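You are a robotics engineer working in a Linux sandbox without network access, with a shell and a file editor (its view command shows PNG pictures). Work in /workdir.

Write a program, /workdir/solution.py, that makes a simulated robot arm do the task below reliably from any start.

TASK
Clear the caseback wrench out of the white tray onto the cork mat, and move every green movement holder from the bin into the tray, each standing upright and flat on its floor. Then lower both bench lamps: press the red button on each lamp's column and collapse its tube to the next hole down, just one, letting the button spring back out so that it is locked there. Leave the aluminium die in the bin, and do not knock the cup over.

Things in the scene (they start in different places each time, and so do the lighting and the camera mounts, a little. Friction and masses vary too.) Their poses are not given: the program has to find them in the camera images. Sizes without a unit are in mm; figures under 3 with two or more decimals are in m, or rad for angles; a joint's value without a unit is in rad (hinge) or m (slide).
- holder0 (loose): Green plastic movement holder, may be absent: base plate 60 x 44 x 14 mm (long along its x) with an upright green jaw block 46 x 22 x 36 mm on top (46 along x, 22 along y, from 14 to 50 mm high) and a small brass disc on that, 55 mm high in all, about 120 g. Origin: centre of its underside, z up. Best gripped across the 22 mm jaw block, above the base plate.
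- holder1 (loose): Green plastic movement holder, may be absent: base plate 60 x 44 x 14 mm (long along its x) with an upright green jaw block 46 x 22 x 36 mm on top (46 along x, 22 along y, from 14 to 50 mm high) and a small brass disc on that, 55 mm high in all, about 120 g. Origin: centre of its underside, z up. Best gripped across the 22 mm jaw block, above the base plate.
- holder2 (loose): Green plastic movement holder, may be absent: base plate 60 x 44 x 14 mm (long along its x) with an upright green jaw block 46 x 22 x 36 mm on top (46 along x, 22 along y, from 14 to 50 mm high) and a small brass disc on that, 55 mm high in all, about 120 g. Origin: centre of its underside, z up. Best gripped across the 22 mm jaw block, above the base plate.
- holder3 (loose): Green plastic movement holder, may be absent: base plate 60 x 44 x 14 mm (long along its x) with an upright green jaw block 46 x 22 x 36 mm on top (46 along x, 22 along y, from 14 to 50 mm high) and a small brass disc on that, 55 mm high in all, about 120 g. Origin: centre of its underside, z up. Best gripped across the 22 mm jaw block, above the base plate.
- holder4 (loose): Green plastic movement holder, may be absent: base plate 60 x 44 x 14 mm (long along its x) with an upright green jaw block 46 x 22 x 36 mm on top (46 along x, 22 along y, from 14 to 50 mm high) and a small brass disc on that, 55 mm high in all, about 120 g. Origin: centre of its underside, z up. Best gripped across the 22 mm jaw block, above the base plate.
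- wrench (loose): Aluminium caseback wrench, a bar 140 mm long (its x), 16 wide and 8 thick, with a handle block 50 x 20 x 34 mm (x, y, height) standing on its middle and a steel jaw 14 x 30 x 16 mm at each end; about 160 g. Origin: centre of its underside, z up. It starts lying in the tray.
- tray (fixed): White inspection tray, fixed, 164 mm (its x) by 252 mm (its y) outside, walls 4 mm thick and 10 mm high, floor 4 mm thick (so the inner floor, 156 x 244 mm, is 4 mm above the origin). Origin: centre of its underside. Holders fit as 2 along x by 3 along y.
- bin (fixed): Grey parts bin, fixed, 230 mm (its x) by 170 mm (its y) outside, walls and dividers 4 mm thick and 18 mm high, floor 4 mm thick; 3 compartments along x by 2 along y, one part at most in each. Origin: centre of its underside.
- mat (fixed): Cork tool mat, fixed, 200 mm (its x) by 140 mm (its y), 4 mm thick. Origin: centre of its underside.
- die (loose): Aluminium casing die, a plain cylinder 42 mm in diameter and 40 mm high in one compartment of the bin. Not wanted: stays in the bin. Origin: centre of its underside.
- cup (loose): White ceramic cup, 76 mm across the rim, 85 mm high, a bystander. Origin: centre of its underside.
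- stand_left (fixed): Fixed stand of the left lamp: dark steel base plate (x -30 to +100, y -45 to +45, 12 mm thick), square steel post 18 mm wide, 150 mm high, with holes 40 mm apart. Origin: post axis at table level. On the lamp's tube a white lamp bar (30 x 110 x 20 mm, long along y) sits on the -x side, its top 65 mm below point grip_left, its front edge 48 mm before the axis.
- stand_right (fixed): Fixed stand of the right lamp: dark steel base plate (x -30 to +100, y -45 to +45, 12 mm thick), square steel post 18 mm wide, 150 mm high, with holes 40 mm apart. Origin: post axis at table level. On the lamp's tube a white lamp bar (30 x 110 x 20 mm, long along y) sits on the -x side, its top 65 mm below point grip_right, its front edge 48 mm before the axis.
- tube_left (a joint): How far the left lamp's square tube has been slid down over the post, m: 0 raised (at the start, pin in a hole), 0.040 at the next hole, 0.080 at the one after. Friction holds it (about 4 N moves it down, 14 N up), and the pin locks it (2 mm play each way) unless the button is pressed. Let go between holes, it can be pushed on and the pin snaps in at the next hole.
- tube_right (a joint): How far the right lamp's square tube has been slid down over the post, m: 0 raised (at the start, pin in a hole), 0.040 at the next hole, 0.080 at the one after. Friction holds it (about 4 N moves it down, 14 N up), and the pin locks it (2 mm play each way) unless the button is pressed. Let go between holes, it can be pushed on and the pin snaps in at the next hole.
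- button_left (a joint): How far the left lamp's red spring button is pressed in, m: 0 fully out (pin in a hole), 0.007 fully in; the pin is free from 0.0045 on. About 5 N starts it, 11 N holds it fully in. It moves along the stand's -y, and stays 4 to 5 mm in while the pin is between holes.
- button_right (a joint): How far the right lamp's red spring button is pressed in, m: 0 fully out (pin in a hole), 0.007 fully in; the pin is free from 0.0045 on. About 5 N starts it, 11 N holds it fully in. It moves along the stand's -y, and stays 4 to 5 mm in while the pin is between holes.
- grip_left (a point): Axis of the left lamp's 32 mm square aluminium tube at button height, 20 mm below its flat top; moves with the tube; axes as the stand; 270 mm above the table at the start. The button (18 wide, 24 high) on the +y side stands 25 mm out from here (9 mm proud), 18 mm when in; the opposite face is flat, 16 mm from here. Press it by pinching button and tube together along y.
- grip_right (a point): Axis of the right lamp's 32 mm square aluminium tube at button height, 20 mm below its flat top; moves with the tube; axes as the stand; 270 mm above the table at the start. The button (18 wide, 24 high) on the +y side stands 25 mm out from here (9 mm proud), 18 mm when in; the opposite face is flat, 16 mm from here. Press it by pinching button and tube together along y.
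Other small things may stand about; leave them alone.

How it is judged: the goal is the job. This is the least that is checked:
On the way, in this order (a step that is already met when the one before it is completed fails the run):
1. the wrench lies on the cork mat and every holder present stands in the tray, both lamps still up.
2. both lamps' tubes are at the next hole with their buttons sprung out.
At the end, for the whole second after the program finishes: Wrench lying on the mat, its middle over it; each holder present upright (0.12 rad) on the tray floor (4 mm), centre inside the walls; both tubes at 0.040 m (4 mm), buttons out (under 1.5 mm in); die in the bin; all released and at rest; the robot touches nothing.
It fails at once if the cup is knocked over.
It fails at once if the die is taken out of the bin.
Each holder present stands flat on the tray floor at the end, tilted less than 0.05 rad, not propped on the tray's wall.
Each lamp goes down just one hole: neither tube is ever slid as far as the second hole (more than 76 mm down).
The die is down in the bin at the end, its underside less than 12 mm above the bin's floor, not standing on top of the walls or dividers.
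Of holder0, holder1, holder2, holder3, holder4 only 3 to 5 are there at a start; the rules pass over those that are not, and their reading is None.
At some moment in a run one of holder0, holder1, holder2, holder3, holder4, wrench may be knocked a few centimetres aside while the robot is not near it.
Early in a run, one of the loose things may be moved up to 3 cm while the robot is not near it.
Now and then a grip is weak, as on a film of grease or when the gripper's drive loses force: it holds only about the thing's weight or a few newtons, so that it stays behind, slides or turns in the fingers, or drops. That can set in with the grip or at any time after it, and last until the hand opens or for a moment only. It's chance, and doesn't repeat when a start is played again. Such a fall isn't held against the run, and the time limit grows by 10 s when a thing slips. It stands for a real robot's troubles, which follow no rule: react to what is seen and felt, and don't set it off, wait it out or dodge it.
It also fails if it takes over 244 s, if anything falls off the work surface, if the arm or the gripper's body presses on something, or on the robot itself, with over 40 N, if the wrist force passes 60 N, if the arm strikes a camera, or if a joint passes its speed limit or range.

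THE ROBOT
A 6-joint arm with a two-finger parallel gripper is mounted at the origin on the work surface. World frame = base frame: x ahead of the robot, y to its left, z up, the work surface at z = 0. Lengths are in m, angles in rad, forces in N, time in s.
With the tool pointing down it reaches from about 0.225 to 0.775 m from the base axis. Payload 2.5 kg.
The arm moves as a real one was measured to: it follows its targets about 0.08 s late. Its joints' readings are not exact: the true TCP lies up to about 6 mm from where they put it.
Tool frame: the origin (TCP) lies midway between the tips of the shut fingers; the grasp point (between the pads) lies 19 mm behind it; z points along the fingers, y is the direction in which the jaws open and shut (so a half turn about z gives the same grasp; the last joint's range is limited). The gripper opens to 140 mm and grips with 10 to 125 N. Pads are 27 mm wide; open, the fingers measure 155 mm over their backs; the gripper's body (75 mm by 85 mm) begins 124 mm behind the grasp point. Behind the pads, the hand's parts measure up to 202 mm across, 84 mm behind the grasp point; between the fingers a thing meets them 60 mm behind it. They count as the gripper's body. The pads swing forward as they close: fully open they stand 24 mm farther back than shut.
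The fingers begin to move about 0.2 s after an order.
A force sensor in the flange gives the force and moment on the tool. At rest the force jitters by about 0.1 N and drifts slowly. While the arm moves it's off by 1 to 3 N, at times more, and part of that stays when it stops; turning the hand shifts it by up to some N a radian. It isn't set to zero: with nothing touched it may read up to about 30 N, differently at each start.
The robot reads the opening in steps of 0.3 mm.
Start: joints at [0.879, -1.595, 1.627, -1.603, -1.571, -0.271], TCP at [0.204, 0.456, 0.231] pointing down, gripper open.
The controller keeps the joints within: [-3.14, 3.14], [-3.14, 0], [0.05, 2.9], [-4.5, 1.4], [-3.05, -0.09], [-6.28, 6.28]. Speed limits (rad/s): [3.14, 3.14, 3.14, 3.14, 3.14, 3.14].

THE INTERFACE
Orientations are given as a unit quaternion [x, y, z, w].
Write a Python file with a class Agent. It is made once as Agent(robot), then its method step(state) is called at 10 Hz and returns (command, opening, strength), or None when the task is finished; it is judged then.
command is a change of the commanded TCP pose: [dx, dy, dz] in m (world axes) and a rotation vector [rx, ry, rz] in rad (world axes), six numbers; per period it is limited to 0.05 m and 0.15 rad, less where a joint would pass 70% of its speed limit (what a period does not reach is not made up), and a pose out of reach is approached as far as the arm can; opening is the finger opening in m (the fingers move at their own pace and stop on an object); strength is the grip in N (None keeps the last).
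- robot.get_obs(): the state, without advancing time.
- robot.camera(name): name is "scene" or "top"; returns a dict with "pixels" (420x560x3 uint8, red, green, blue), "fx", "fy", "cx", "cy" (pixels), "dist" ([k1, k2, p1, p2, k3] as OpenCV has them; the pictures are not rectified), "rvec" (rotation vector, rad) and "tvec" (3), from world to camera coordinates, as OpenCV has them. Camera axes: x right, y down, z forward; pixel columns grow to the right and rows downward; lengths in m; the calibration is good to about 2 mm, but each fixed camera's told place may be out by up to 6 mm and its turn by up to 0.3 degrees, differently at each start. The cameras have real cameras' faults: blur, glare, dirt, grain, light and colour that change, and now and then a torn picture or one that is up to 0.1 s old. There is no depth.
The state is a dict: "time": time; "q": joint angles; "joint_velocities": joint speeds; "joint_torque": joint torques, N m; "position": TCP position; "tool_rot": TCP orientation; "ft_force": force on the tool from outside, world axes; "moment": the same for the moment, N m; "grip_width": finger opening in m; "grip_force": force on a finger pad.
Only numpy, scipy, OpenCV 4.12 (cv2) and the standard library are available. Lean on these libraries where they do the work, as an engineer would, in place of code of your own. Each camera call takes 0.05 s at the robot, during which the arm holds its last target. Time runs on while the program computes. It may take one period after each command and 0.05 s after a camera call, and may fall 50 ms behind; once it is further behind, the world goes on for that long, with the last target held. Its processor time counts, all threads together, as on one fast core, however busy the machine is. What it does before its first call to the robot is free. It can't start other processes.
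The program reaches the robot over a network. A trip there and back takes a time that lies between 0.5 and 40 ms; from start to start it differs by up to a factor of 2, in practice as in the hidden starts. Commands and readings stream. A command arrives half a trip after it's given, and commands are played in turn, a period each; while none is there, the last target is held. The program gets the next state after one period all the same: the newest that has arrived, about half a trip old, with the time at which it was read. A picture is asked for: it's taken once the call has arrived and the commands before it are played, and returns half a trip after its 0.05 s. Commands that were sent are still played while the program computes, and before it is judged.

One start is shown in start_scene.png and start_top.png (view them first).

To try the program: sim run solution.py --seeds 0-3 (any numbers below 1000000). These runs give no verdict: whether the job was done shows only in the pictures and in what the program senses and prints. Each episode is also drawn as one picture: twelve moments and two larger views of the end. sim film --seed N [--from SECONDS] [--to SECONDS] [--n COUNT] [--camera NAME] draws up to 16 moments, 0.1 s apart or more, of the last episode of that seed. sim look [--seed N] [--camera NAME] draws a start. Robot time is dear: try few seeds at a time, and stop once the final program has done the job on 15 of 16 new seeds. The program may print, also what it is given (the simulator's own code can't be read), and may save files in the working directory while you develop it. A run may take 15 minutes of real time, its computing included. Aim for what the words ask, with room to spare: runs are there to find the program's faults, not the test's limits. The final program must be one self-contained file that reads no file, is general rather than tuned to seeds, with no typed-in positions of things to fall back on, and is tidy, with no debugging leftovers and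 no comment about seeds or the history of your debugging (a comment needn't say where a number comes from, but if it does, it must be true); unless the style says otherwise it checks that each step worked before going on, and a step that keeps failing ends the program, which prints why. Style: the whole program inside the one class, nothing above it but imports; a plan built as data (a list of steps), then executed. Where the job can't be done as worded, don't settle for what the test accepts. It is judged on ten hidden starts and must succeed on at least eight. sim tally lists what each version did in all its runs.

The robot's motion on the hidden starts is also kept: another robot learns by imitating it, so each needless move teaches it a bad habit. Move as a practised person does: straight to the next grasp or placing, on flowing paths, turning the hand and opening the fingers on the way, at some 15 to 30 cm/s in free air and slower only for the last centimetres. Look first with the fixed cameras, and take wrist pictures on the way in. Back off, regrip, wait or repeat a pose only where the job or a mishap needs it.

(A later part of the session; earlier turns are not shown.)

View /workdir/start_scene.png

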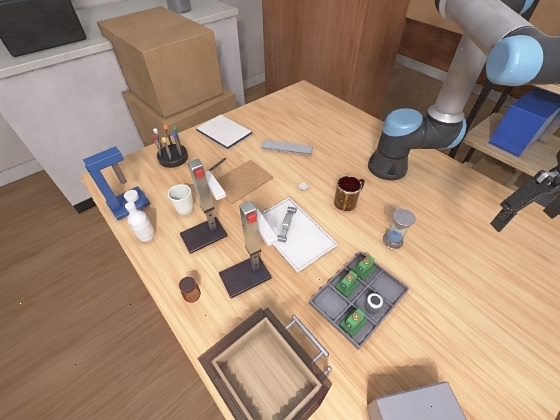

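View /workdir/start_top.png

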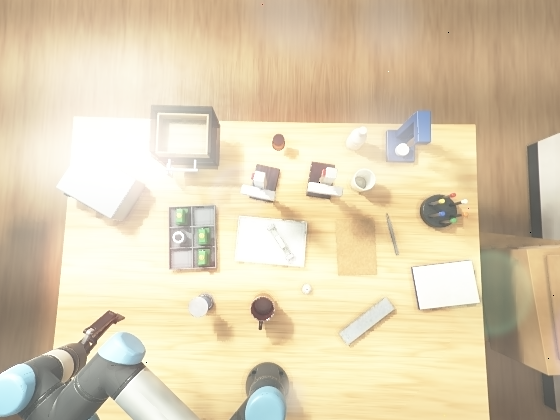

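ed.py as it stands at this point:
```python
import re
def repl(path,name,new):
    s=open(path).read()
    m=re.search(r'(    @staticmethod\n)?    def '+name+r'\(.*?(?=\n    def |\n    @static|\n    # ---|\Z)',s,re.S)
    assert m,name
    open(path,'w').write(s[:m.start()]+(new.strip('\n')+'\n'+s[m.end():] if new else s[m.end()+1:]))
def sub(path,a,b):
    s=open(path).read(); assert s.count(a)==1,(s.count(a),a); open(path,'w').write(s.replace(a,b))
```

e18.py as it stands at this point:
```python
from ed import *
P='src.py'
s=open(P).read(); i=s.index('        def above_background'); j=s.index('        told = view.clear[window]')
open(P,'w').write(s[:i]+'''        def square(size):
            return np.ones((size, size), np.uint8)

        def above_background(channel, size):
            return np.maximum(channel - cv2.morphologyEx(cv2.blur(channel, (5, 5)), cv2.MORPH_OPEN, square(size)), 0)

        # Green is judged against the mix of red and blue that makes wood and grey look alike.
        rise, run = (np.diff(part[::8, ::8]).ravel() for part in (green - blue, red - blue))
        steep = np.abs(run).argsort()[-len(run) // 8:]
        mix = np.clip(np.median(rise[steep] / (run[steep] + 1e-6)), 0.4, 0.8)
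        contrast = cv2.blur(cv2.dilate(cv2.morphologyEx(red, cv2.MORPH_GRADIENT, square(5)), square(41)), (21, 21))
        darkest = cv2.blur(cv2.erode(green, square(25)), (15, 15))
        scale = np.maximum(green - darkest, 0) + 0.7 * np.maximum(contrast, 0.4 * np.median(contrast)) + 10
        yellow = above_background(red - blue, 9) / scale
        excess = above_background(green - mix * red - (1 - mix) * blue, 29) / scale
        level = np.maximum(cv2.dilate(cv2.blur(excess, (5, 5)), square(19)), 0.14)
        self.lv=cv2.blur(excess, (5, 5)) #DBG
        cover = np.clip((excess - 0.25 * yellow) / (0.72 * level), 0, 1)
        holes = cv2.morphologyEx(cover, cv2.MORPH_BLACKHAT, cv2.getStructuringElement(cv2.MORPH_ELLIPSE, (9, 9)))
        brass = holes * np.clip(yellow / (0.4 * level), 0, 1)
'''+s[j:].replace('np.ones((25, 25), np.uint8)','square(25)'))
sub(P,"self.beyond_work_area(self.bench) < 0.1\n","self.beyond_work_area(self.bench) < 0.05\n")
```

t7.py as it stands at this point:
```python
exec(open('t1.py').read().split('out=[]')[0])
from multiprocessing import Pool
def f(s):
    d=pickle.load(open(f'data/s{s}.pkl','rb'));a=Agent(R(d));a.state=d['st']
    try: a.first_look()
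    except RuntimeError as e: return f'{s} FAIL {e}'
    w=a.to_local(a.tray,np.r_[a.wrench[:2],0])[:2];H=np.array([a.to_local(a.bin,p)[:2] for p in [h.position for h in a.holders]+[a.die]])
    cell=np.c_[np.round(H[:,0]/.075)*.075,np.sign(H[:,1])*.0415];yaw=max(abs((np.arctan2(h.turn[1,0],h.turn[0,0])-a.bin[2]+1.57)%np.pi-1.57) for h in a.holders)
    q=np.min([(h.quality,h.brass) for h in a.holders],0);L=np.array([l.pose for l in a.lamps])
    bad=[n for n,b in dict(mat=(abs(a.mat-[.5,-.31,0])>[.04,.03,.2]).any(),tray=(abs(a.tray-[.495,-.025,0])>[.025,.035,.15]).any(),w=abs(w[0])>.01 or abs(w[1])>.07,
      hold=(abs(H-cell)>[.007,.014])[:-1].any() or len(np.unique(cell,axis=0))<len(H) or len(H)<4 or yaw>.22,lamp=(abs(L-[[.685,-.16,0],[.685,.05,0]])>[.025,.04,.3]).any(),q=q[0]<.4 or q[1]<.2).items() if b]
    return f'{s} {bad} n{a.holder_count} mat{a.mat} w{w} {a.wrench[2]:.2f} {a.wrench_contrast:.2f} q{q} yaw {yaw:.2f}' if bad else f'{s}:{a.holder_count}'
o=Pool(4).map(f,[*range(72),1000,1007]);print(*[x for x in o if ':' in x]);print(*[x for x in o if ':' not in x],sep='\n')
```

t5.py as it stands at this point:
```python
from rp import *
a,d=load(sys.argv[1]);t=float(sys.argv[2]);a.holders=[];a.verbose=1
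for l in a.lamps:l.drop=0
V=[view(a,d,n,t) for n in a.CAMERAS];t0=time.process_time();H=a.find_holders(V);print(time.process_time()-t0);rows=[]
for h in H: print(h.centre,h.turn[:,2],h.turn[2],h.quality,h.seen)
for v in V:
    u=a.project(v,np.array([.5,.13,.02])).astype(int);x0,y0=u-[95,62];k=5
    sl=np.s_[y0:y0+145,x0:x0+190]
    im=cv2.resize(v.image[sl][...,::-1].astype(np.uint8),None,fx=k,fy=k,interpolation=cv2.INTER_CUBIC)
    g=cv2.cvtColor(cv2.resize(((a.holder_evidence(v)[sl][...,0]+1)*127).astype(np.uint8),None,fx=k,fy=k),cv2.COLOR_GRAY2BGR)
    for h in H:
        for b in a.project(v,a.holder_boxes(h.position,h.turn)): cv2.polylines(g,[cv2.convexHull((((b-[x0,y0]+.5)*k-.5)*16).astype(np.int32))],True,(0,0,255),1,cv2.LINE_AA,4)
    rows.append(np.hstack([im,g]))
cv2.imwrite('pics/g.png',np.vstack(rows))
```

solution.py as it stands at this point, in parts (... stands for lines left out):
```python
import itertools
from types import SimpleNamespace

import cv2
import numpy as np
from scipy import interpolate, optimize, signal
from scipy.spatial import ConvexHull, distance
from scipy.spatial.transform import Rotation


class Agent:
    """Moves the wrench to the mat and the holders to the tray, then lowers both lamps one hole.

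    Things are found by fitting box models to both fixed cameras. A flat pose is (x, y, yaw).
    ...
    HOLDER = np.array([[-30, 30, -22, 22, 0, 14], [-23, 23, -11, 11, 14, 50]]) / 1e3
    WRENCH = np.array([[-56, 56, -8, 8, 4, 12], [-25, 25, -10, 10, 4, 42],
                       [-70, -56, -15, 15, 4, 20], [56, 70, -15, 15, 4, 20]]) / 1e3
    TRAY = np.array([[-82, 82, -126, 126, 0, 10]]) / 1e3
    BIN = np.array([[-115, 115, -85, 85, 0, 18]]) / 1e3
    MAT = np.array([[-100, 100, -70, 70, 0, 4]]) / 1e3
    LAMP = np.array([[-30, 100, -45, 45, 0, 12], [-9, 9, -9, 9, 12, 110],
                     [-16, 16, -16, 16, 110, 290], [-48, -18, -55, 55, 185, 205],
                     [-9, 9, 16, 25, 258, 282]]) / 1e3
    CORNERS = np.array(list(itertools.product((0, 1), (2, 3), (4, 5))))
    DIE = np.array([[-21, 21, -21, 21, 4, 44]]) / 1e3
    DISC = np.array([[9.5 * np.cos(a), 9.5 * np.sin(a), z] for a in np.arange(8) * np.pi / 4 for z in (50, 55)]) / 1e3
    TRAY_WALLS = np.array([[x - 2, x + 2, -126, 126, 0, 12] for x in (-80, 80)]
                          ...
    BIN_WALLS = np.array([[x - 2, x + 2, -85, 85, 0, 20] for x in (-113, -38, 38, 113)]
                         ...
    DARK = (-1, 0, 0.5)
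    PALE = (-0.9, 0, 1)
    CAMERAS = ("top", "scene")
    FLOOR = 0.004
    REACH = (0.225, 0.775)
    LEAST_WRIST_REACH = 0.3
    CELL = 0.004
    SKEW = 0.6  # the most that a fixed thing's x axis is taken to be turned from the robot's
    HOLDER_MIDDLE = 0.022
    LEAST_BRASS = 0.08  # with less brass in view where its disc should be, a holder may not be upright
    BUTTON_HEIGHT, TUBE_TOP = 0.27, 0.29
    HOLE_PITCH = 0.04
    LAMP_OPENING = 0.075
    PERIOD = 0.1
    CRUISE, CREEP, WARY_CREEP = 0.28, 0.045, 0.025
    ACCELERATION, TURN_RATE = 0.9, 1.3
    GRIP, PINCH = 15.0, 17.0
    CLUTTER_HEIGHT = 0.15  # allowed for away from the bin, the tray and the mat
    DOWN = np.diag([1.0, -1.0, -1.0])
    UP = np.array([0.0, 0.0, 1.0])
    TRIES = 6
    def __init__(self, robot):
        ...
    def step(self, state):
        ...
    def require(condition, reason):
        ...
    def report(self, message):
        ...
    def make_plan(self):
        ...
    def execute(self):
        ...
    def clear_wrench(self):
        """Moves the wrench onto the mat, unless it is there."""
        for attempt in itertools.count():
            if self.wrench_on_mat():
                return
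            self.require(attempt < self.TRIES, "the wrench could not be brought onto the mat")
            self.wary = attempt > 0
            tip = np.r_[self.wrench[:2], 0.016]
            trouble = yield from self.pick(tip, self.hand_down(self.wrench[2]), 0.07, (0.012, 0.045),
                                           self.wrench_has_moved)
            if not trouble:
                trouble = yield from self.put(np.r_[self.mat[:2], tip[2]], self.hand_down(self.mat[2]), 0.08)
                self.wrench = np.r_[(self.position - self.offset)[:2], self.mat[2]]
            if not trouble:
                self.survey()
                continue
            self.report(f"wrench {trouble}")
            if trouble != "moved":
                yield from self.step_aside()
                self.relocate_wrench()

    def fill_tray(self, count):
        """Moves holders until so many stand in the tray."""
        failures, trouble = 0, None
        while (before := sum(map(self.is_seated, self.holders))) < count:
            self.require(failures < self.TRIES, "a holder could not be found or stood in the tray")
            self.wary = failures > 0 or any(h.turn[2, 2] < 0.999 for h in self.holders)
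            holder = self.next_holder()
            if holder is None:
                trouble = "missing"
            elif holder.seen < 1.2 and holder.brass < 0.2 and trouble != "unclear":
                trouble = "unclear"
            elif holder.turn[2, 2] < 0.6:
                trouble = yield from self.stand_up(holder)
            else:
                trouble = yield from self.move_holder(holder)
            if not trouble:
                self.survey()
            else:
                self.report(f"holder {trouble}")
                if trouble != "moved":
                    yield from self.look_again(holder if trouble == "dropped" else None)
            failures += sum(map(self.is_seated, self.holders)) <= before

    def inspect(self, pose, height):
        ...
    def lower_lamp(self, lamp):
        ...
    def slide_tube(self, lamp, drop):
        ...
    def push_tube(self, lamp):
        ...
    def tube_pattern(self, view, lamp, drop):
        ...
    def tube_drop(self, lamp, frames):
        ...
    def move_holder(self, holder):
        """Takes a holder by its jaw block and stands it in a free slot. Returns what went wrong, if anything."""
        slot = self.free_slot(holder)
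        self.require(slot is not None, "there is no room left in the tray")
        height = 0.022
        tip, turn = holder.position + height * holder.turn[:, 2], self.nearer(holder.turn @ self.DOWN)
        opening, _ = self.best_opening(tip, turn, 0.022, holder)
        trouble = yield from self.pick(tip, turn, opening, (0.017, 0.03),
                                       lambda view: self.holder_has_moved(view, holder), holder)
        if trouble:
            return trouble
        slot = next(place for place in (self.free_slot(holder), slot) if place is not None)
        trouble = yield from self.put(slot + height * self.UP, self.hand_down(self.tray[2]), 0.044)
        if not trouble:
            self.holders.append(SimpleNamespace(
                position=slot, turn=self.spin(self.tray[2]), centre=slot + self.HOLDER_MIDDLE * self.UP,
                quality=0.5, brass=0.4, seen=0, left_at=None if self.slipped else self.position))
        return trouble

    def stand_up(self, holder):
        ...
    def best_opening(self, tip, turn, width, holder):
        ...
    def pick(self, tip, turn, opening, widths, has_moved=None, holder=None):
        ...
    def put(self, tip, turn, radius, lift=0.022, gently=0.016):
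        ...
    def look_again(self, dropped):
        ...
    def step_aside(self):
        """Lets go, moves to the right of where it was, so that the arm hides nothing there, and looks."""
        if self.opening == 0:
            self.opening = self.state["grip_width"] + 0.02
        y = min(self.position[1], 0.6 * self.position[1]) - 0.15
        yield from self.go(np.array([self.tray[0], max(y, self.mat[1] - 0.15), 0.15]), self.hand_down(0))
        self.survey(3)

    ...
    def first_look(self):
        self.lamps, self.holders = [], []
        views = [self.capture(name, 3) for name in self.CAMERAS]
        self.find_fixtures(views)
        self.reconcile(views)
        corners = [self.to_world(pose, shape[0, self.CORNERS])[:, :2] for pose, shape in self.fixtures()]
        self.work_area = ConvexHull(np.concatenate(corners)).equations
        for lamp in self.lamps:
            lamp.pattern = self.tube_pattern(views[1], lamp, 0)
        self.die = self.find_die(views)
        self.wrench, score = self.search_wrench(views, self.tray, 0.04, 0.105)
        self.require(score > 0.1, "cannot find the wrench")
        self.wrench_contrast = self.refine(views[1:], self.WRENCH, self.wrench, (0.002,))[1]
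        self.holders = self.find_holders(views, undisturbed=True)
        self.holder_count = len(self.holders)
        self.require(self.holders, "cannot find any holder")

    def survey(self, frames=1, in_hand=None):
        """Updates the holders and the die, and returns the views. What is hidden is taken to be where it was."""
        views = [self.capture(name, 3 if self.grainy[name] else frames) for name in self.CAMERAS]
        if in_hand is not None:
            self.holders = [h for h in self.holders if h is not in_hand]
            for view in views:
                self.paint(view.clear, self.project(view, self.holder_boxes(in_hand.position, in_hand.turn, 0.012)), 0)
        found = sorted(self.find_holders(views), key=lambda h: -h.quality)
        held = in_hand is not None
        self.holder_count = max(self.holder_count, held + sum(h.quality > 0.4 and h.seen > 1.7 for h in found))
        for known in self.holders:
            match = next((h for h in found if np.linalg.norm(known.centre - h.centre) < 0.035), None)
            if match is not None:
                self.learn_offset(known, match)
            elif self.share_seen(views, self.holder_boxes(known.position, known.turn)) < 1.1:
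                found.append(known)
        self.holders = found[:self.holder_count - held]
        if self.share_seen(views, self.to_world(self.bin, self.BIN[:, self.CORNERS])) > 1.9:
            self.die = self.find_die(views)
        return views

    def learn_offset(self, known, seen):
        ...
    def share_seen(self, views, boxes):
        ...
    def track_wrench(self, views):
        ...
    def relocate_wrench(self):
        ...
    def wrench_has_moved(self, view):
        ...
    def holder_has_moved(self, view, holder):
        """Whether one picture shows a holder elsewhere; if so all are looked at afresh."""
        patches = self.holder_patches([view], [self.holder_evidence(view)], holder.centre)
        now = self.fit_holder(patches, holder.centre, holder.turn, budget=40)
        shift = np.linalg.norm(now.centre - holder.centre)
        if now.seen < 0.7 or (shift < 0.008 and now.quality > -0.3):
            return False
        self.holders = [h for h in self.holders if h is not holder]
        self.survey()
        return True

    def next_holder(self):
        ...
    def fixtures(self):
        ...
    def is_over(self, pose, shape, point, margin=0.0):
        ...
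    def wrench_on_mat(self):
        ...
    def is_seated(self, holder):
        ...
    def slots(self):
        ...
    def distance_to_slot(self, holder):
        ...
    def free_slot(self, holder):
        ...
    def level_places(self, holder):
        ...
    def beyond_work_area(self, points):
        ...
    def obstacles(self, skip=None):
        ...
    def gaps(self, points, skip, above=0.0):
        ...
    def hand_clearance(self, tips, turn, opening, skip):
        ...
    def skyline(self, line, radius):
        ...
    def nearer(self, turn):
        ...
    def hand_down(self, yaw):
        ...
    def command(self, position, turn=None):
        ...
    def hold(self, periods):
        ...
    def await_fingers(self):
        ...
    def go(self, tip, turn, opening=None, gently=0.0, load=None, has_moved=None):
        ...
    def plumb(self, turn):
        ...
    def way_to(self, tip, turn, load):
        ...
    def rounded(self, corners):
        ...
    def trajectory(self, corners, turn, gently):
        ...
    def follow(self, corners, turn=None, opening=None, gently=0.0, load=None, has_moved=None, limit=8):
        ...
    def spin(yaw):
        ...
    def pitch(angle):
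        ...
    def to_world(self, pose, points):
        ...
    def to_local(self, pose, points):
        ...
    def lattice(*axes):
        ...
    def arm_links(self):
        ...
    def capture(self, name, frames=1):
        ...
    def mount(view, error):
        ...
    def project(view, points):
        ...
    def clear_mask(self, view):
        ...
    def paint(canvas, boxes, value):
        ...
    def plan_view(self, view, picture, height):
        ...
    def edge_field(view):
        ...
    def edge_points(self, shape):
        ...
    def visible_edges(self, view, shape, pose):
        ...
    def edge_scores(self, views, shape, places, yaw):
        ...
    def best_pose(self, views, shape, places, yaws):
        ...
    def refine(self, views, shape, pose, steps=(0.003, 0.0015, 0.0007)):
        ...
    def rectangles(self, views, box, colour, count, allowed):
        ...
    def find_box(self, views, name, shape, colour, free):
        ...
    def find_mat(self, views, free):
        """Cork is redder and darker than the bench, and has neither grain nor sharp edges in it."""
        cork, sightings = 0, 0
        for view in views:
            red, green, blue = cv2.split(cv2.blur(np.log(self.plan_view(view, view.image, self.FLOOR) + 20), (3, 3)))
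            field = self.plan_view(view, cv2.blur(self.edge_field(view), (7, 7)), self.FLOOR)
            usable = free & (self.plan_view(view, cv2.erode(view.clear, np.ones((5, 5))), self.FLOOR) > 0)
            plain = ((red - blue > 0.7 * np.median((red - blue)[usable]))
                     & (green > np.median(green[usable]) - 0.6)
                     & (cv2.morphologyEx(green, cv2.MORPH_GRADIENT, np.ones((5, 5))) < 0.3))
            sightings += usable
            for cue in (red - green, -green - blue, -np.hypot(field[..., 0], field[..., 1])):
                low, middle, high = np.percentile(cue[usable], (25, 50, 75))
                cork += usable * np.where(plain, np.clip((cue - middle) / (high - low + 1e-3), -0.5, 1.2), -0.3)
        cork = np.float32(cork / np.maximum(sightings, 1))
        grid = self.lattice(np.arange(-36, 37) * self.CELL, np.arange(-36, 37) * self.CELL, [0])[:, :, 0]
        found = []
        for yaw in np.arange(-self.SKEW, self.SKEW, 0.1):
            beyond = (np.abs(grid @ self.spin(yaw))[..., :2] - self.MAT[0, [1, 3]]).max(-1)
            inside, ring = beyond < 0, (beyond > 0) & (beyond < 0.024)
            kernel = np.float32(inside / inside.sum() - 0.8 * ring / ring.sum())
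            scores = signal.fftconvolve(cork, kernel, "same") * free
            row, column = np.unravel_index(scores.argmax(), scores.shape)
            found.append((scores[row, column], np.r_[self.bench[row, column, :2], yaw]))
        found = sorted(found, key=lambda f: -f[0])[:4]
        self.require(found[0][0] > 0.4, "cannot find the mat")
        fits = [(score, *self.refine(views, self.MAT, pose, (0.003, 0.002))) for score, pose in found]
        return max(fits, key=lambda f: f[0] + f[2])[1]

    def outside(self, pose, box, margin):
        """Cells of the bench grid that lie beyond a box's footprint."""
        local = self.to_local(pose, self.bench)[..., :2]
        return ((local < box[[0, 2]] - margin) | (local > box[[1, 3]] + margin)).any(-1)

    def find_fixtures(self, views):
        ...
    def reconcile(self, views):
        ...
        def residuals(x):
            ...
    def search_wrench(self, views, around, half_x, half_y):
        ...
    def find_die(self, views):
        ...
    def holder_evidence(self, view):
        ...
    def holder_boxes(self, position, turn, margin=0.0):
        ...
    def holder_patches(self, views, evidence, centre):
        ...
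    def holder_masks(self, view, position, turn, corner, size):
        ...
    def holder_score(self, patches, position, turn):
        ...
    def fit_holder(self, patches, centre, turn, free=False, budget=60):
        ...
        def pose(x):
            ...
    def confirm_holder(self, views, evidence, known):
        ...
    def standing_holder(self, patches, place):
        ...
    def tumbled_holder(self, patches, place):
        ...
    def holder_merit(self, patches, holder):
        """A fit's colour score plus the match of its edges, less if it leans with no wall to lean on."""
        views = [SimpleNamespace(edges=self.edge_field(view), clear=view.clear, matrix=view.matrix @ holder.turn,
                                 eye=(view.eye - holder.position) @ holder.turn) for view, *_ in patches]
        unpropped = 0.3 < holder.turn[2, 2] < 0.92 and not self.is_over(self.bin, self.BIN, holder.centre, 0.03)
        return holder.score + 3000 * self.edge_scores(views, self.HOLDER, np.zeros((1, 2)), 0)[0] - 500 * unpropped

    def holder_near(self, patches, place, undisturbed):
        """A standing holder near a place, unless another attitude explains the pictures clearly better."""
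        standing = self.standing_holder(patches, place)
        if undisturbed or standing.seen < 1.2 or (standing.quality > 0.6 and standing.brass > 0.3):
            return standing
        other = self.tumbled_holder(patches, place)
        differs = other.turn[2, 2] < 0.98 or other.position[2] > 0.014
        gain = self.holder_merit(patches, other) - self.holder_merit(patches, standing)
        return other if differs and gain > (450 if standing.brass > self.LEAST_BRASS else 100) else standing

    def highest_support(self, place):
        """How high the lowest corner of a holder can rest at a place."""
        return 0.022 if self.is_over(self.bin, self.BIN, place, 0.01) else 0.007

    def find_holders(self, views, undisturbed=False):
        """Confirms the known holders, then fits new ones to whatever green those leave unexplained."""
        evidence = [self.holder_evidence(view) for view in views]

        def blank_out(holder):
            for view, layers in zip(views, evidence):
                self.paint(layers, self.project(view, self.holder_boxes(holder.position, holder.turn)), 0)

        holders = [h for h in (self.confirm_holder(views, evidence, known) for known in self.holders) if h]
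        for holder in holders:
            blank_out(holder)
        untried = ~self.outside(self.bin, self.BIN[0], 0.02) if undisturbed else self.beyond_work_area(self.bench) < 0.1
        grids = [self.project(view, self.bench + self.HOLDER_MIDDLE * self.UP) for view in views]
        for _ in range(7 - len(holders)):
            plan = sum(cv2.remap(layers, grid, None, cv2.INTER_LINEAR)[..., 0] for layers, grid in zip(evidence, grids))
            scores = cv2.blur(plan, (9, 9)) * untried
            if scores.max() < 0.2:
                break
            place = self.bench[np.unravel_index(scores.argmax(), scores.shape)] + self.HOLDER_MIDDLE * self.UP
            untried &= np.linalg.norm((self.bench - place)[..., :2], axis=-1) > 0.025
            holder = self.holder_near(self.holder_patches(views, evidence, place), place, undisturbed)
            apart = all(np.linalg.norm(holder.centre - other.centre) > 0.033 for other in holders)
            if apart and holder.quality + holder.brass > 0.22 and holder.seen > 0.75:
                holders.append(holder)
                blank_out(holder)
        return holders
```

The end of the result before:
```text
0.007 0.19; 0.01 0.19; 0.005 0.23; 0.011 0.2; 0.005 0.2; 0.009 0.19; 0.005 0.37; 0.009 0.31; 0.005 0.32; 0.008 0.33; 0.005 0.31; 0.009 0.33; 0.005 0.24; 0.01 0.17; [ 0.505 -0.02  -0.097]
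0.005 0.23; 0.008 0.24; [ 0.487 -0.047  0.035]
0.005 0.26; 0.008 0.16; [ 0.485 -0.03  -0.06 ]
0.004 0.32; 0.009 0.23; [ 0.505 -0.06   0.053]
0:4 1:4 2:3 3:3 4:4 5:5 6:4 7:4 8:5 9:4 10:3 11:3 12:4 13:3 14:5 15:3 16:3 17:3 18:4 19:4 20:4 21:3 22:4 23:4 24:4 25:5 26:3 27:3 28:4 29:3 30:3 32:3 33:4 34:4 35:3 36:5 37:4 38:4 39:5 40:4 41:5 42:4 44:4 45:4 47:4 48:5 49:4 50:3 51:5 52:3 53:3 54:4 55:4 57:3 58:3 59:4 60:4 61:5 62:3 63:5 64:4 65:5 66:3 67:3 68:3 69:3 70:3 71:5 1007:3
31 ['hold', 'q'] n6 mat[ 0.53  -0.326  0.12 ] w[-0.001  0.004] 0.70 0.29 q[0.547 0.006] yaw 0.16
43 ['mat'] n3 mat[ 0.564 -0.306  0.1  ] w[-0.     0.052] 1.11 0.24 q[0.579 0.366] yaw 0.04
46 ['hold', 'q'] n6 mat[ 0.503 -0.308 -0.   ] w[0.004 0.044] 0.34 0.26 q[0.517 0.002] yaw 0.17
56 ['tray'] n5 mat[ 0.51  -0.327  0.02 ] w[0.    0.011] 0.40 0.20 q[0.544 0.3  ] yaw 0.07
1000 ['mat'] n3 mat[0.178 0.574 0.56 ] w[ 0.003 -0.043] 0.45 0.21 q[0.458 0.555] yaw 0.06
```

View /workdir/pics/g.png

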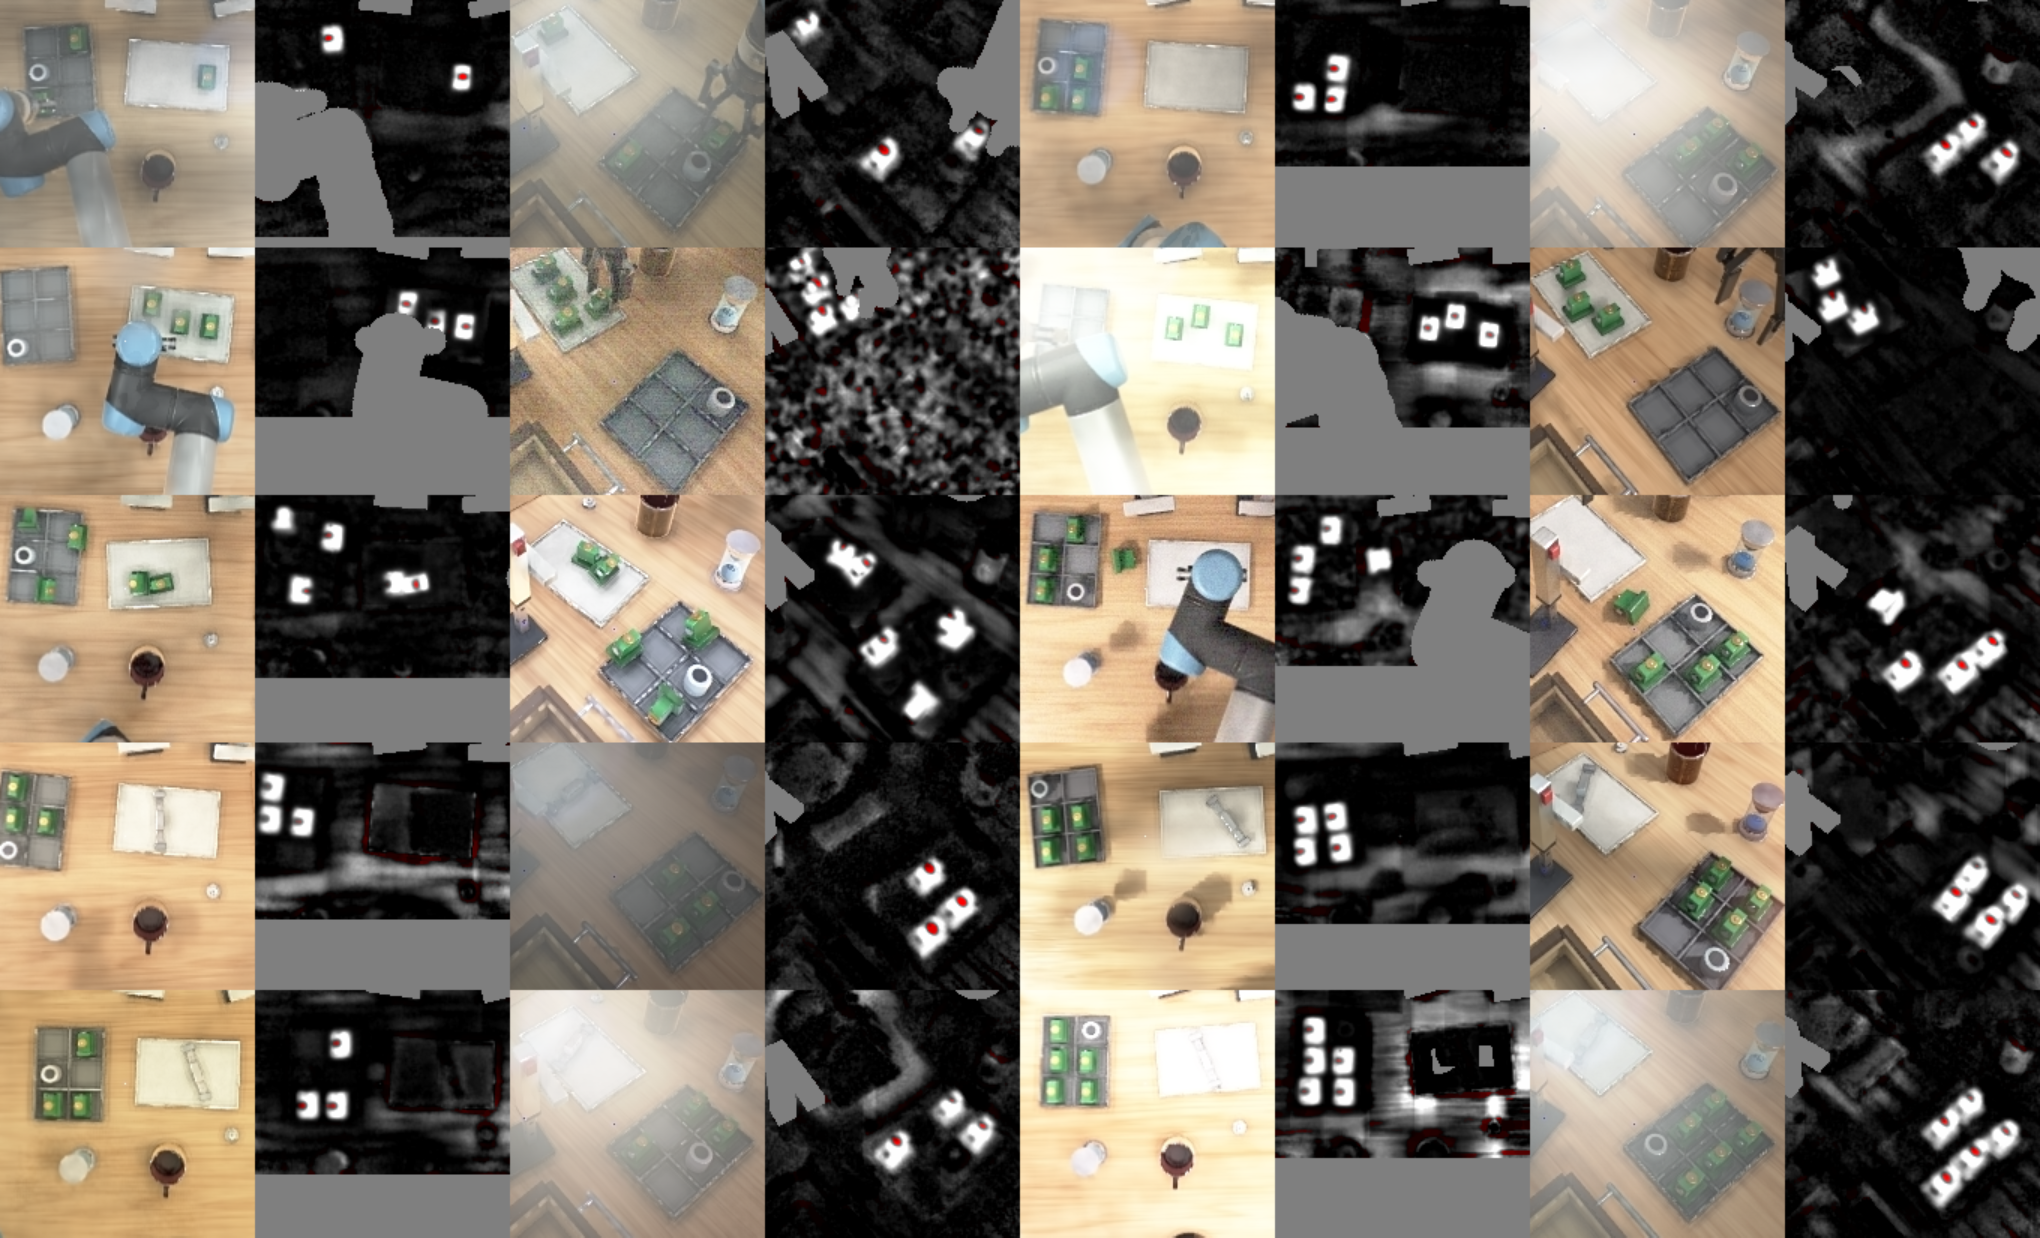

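```bash
cd /workdir; sed -i '/self.lv=/d' src.py; cat > e19.py <<'E'
from ed import *
P='src.py'
sub(P,"        level = np.maximum(cv2.dilate(","        excess *= (red < 250) * np.clip(1.7 + 5 * (green - red) / scale, 0, 1)\n        level = np.maximum(cv2.dilate(")
sub(P,"def find_holders(self, views, undisturbed=False):","def find_holders(self, views, expected):")
sub(P,'''then fits new ones to whatever green those leave unexplained."""''','''then fits new ones to whatever green those leave unexplained.

        Beyond the expected number, only holders that plainly stand in the bin are accepted.
        """''')
s=open(P).read(); i=s.index('        untried = ~self.outside(self.bin, self.BIN[0], 0.02) if')
open(P,'w').write(s[:i]+'''        untried, in_bin = self.beyond_work_area(self.bench) < 0.06, ~self.outside(self.bin, self.BIN[0], 0)
        grids = [self.project(view, self.bench + self.HOLDER_MIDDLE * self.UP) for view in views]
        for _ in range(8 - len(holders)):
            extra = len(holders) >= expected
            plan = sum(cv2.remap(layers, grid, None, cv2.INTER_LINEAR)[..., 0] for layers, grid in zip(evidence, grids))
            scores = np.where(untried & in_bin if extra else untried, cv2.blur(plan, (9, 9)), -2)
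            if scores.max() < (0.2 if extra else 0.05):
                break
            place = self.bench[np.unravel_index(scores.argmax(), scores.shape)] + self.HOLDER_MIDDLE * self.UP
            untried &= np.linalg.norm((self.bench - place)[..., :2], axis=-1) > 0.025
            holder = self.holder_near(self.holder_patches(views, evidence, place), place, extra)
            apart = all(np.linalg.norm(holder.centre - other.centre) > 0.033 for other in holders)
            plausible = holder.quality + holder.brass > 0.25 and (holder.brass > 0.12 or not extra)
            if apart and plausible and holder.seen > 0.75:
                holders.append(holder)
                blank_out(holder)
        return holders
''')
sub(P,"def holder_near(self, patches, place, undisturbed):","def holder_near(self, patches, place, must_stand):")
sub(P,"        if undisturbed or standing.seen < 1.2 or","        if must_stand or standing.seen < 1.2 or")
sub(P,"self.find_holders(views, undisturbed=True)","self.find_holders(views, 0)")
s=open(P).read(); i=s.index('        found = sorted(self.find_holders(views)'); j=s.index('        if self.share_seen(views, self.to_world(self.bin')
open(P,'w').write(s[:i]+'''        held = in_hand is not None
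        found = self.find_holders(views, self.holder_count - held)
        self.holder_count = max(self.holder_count, held + sum(h.brass > 0.12 for h in found))
        unseen = []
        for known in self.holders:
            match = next((h for h in found if np.linalg.norm(known.centre - h.centre) < 0.035), None)
            if match is None:
                unseen.append(known)
            else:
                self.learn_offset(known, match)
        self.holders = (found + unseen)[:self.holder_count - held]
'''+s[j:])
sub(P,"What is hidden is taken to be where it was.","What is seen nowhere stays as it was known.")
sub(P,"(holder.brass > 0.12 or not extra)","(not extra or holder.brass > 0.12)")
sub(P,"            if apart and plausible and holder.seen > 0.75:","            if apart and plausible and holder.seen > (1.5 if extra and expected else 0.75):")
sub(P,'''        self.holders = [h for h in self.holders if h is not holder]
        self.survey()
        return True''','''        self.survey()
        return all(np.linalg.norm(h.centre - holder.centre) > 0.006 for h in self.holders)''')
sub(P,"Whether one picture shows a holder elsewhere; if so all are looked at afresh.","Whether a holder is elsewhere now. If one picture suggests so, all holders are looked at afresh.")
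sub(P,'''        tip, turn = holder.position + height * holder.turn[:, 2], self.nearer(holder.turn @ self.DOWN)
        opening, _ = self.best_opening(tip, turn, 0.022, holder)
''','''        tip, aligned = holder.position + height * holder.turn[:, 2], self.nearer(holder.turn @ self.DOWN)
        # The hand leans with a propped holder as far as there is room for it.
        leans = Slerp([0, 1], Rotation.from_matrix([self.plumb(aligned), aligned]))
        turns = leans([1, 0.65, 0.3, 0]).as_matrix() if holder.turn[2, 2] < 0.999 else [aligned]
        turn, opening, _ = max(((turn, *self.best_opening(tip, turn, 0.022, holder)) for turn in turns),
                               key=lambda grasp: min(grasp[2], 0.006))
''')
sub(P,"import Rotation","import Rotation, Slerp")
sub(P,'''                if trouble != "moved":
                    yield from self.look_again''','''                if trouble != "moved":
                    self.holders = [h for h in self.holders if h is not holder]
                    yield from self.look_again''')
sub(P,'''        y = min(self.position[1], 0.6 * self.position[1]) - 0.15
''','''        if self.position[2] < 0.06 and self.turn[2, 2] < -0.985:
            yield from self.go(np.r_[(self.position - self.offset)[:2], 0.09], self.turn)
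        y = min(self.position[1], 0.6 * self.position[1]) - 0.15
''')
# mat
s=open(P).read(); i=s.index('            plain = ((red - blue'); j=s.index('    def outside')
open(P,'w').write(s[:i]+'''            plain = ((red - blue > 0.6 * self.surroundings(red - blue, usable))
                     & (green > self.surroundings(green, usable) - 0.5)
                     & (cv2.morphologyEx(green, cv2.MORPH_GRADIENT, np.ones((5, 5))) < 0.3))
            sightings += usable
            for cue in (red - green, -green - blue, -np.hypot(field[..., 0], field[..., 1])):
                cue = cue - self.surroundings(cue, usable & plain)
                spread = 2 * np.median(np.abs(cue[usable & plain])) + 1e-3
                cork += usable * np.where(plain, np.clip(cue / spread, -0.7, 1.2), -0.3)
        cork = np.float32(cork / np.maximum(sightings, 1))
        beside_tray = free & ~self.outside(self.tray, self.TRAY[0], 0.3)
        grid = self.lattice(np.arange(-36, 37) * self.CELL, np.arange(-36, 37) * self.CELL, [0])[:, :, 0]
        found = []
        for yaw in np.arange(-self.SKEW, self.SKEW, 0.1):
            beyond = (np.abs(grid @ self.spin(yaw))[..., :2] - self.MAT[0, [1, 3]]).max(-1)
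            inside, ring = beyond < 0, (beyond > 0) & (beyond < 0.024)
            kernel = np.float32(inside / inside.sum() - 0.8 * ring / ring.sum())
            scores = signal.fftconvolve(cork, kernel, "same") * beside_tray
            row, column = np.unravel_index(scores.argmax(), scores.shape)
            found.append((scores[row, column], np.r_[self.bench[row, column, :2], yaw]))
            self.dbg=max(getattr(self,'dbg',0),scores[np.hypot(self.bench[...,0]-.5,self.bench[...,1]+.31)>.1].max()) #DBG
        found = sorted(found, key=lambda f: -f[0])[:4]
        self.dbg=(found[0][0],self.dbg) #DBG
        self.require(found[0][0] > 0.4, "cannot find the mat")
        fits = [(score, *self.refine(views, self.MAT, pose, (0.003, 0.002))) for score, pose in found]
        return max(fits, key=lambda f: f[0] + f[2])[1]

    @staticmethod
    def surroundings(plan, usable):
        """The mean of a plan view's usable cells over a wide neighbourhood."""
        return cv2.blur(plan * usable, (75, 75)) / (cv2.blur(np.float32(usable), (75, 75)) + 1e-6)

'''+s[j:])
sub('t7.py',"f'{s}:{a.holder_count}'","f'{s}:{a.holder_count}({a.dbg[0]:.1f}/{a.dbg[1]:.1f})'")
E
python3 e19.py; OPENBLAS_NUM_THREADS=1 python3 t7.py; sed -i 's/a.find_holders(V)/a.find_holders(V,int(sys.argv[3]))/' t5.py; for a in "mess 99 5" "lie4 15 4" "lie6 18.5 4" "g0 19 3" "0 53 4" "11 35 3" "14 99 5" "5 99 5"; do echo $a; python3 t5.py $a | grep '^\['; done
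```

```text
0:4(1.9/0.7) 1:4(2.1/1.1) 2:3(3.1/1.1) 3:3(3.5/1.0) 4:4(3.0/1.1) 5:5(2.5/1.1) 6:4(2.7/1.3) 7:4(2.7/1.4) 8:5(3.0/1.4) 9:4(1.5/1.0) 10:3(2.5/0.9) 11:3(1.2/0.7) 12:4(1.6/0.8) 13:3(2.2/0.8) 14:5(2.1/1.0) 15:3(2.6/1.0) 16:3(2.3/1.1) 17:3(2.8/1.2) 18:4(2.6/0.8) 19:4(1.9/0.8) 20:4(2.8/0.7) 21:3(1.7/1.0) 22:4(3.0/1.2) 23:4(2.6/1.4) 24:4(3.2/1.1) 25:5(2.9/1.4) 26:3(2.8/0.9) 27:3(1.6/1.0) 28:4(3.6/0.9) 29:3(2.7/1.0) 30:3(2.7/1.0) 31:5(2.0/0.9) 32:3(2.6/0.9) 33:4(3.2/1.4) 34:4(3.1/1.0) 35:3(2.3/0.8) 36:5(3.0/1.3) 37:4(3.3/1.6) 38:4(2.1/1.0) 39:5(1.8/1.1) 40:4(3.4/1.0) 41:5(3.0/1.3) 42:4(3.3/1.4) 43:3(2.2/1.0) 44:4(2.5/1.5) 45:4(2.4/1.3) 46:5(3.3/0.9) 47:4(3.3/1.3) 48:5(3.1/1.3) 49:4(2.2/0.8) 50:3(3.3/1.1) 51:5(2.8/1.0) 52:3(3.0/1.3) 53:3(1.3/0.9) 54:4(1.5/0.9) 55:4(1.8/0.8) 57:3(1.5/1.1) 58:3(3.2/1.1) 59:4(1.9/0.7) 60:4(3.3/1.3) 61:5(2.9/1.3) 62:3(2.7/0.8) 63:5(2.6/1.0) 64:4(3.1/1.1) 65:5(2.4/1.2) 66:3(2.5/1.3) 67:3(3.4/1.3) 68:3(3.0/1.3) 69:3(2.5/1.4) 70:3(3.6/1.0) 71:5(3.1/1.4) 1000:3(1.6/1.0) 1007:3(2.0/0.8)
56 ['tray'] n5 mat[ 0.509 -0.327  0.01 ] w[0.    0.011] 0.40 0.20 q[0.54  0.313] yaw 0.06
mess 99 5
[0.467 0.003 0.031] [-0.003 -0.338  0.941] [-0.338 -0.007  0.941] 0.7715100968618026 2.0
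[0.444 0.265 0.032] [-0.052 -0.524  0.85 ] [0.033 0.526 0.85 ] 0.7119325829452545 2.0
[0.575 0.197 0.039] [0.048 0.087 0.995] [-0.04  -0.09   0.995] 0.6501189376391039 2.0
[0.614 0.313 0.041] [ 0.99   0.073 -0.121] [-0.993 -0.008 -0.121] 0.5466392209846631 2.0
[0.466 0.046 0.033] [-0.024  0.483  0.875] [0.038 0.482 0.875] 0.4025327496965754 1.288860168465796
lie4 15 4
[0.488 0.135 0.021] [-0.218 -0.962 -0.164] [-0.021  0.986 -0.164] 0.5978881484149856 2.0
[0.435 0.324 0.026] [0. 0. 1.] [0. 0. 1.] 0.7639038475316487 2.0
[0.509 0.324 0.026] [0. 0. 1.] [0. 0. 1.] 0.6311866190259189 1.9512406231967687
[0.426 0.245 0.026] [0. 0. 1.] [0. 0. 1.] 0.5899258838910726 2.0
lie6 18.5 4
[0.53  0.147 0.02 ] [ 0.175 -0.957 -0.23 ] [ 0.004  0.973 -0.23 ] 0.6716240630752739 2.0
[0.531 0.33  0.026] [0. 0. 1.] [0. 0. 1.] 0.7464235674439266 2.0
[0.604 0.264 0.026] [0. 0. 1.] [0. 0. 1.] 0.7264465494297142 2.0
[0.456 0.337 0.026] [0. 0. 1.] [0. 0. 1.] 0.656361181411385 1.9599308157970596
g0 19 3
[0.585 0.223 0.026] [0. 0. 1.] [0. 0. 1.] 0.5599269315169322 2.0
[ 0.491 -0.102  0.026] [0. 0. 1.] [0. 0. 1.] 0.43621009119311305 2.0
[0.427 0.306 0.026] [0. 0. 1.] [0. 0. 1.] 0.29827620908009406 1.0382894869200157
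0 53 4
[ 0.49  -0.115  0.026] [0. 0. 1.] [0. 0. 1.] 0.6700526391006097 2.0
[0.474 0.03  0.026] [0. 0. 1.] [0. 0. 1.] 0.49731604695514686 2.0
[ 0.501 -0.046  0.026] [0. 0. 1.] [0. 0. 1.] 0.4729217861795358 2.0
[0.544 0.023 0.026] [0. 0. 1.] [0. 0. 1.] 0.48396457058566433 1.9739680178505021
11 35 3
[ 0.471 -0.104  0.026] [0. 0. 1.] [0. 0. 1.] 0.6591004265679253 2.0
[ 0.517 -0.021  0.026] [0. 0. 1.] [0. 0. 1.] 0.6551643288771236 1.9981139192757449
[0.488 0.044 0.026] [0. 0. 1.] [0. 0. 1.] 0.5991906707220102 2.0
14 99 5
[0.463 0.031 0.026] [0. 0. 1.] [0. 0. 1.] 0.7869480212005344 2.0
[ 0.511 -0.099  0.026] [0. 0. 1.] [0. 0. 1.] 0.7217888615511292 1.9457270149858243
[ 0.538 -0.031  0.026] [0. 0. 1.] [0. 0. 1.] 0.7003535350729019 1.7148791540785497
[ 0.459 -0.019  0.026] [0. 0. 1.] [0. 0. 1.] 0.6784290641383582 1.7497592837178186
[0.534 0.041 0.026] [0. 0. 1.] [0. 0. 1.] 0.6374539518163271 1.8419717288872781
5 99 5
[ 0.502 -0.08   0.026] [0. 0. 1.] [0. 0. 1.] 0.6163223550384478 2.0
[ 0.469 -0.009  0.026] [0. 0. 1.] [0. 0. 1.] 0.6141607969189316 2.0
[0.473 0.064 0.026] [0. 0. 1.] [0. 0. 1.] 0.5667748806497779 2.0
[0.545 0.059 0.026] [0. 0. 1.] [0. 0. 1.] 0.5621963413450047 1.8807625649913344
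[ 0.542 -0.013  0.026] [0. 0. 1.] [0. 0. 1.] 0.5837317688177245 1.5921972764078027
```

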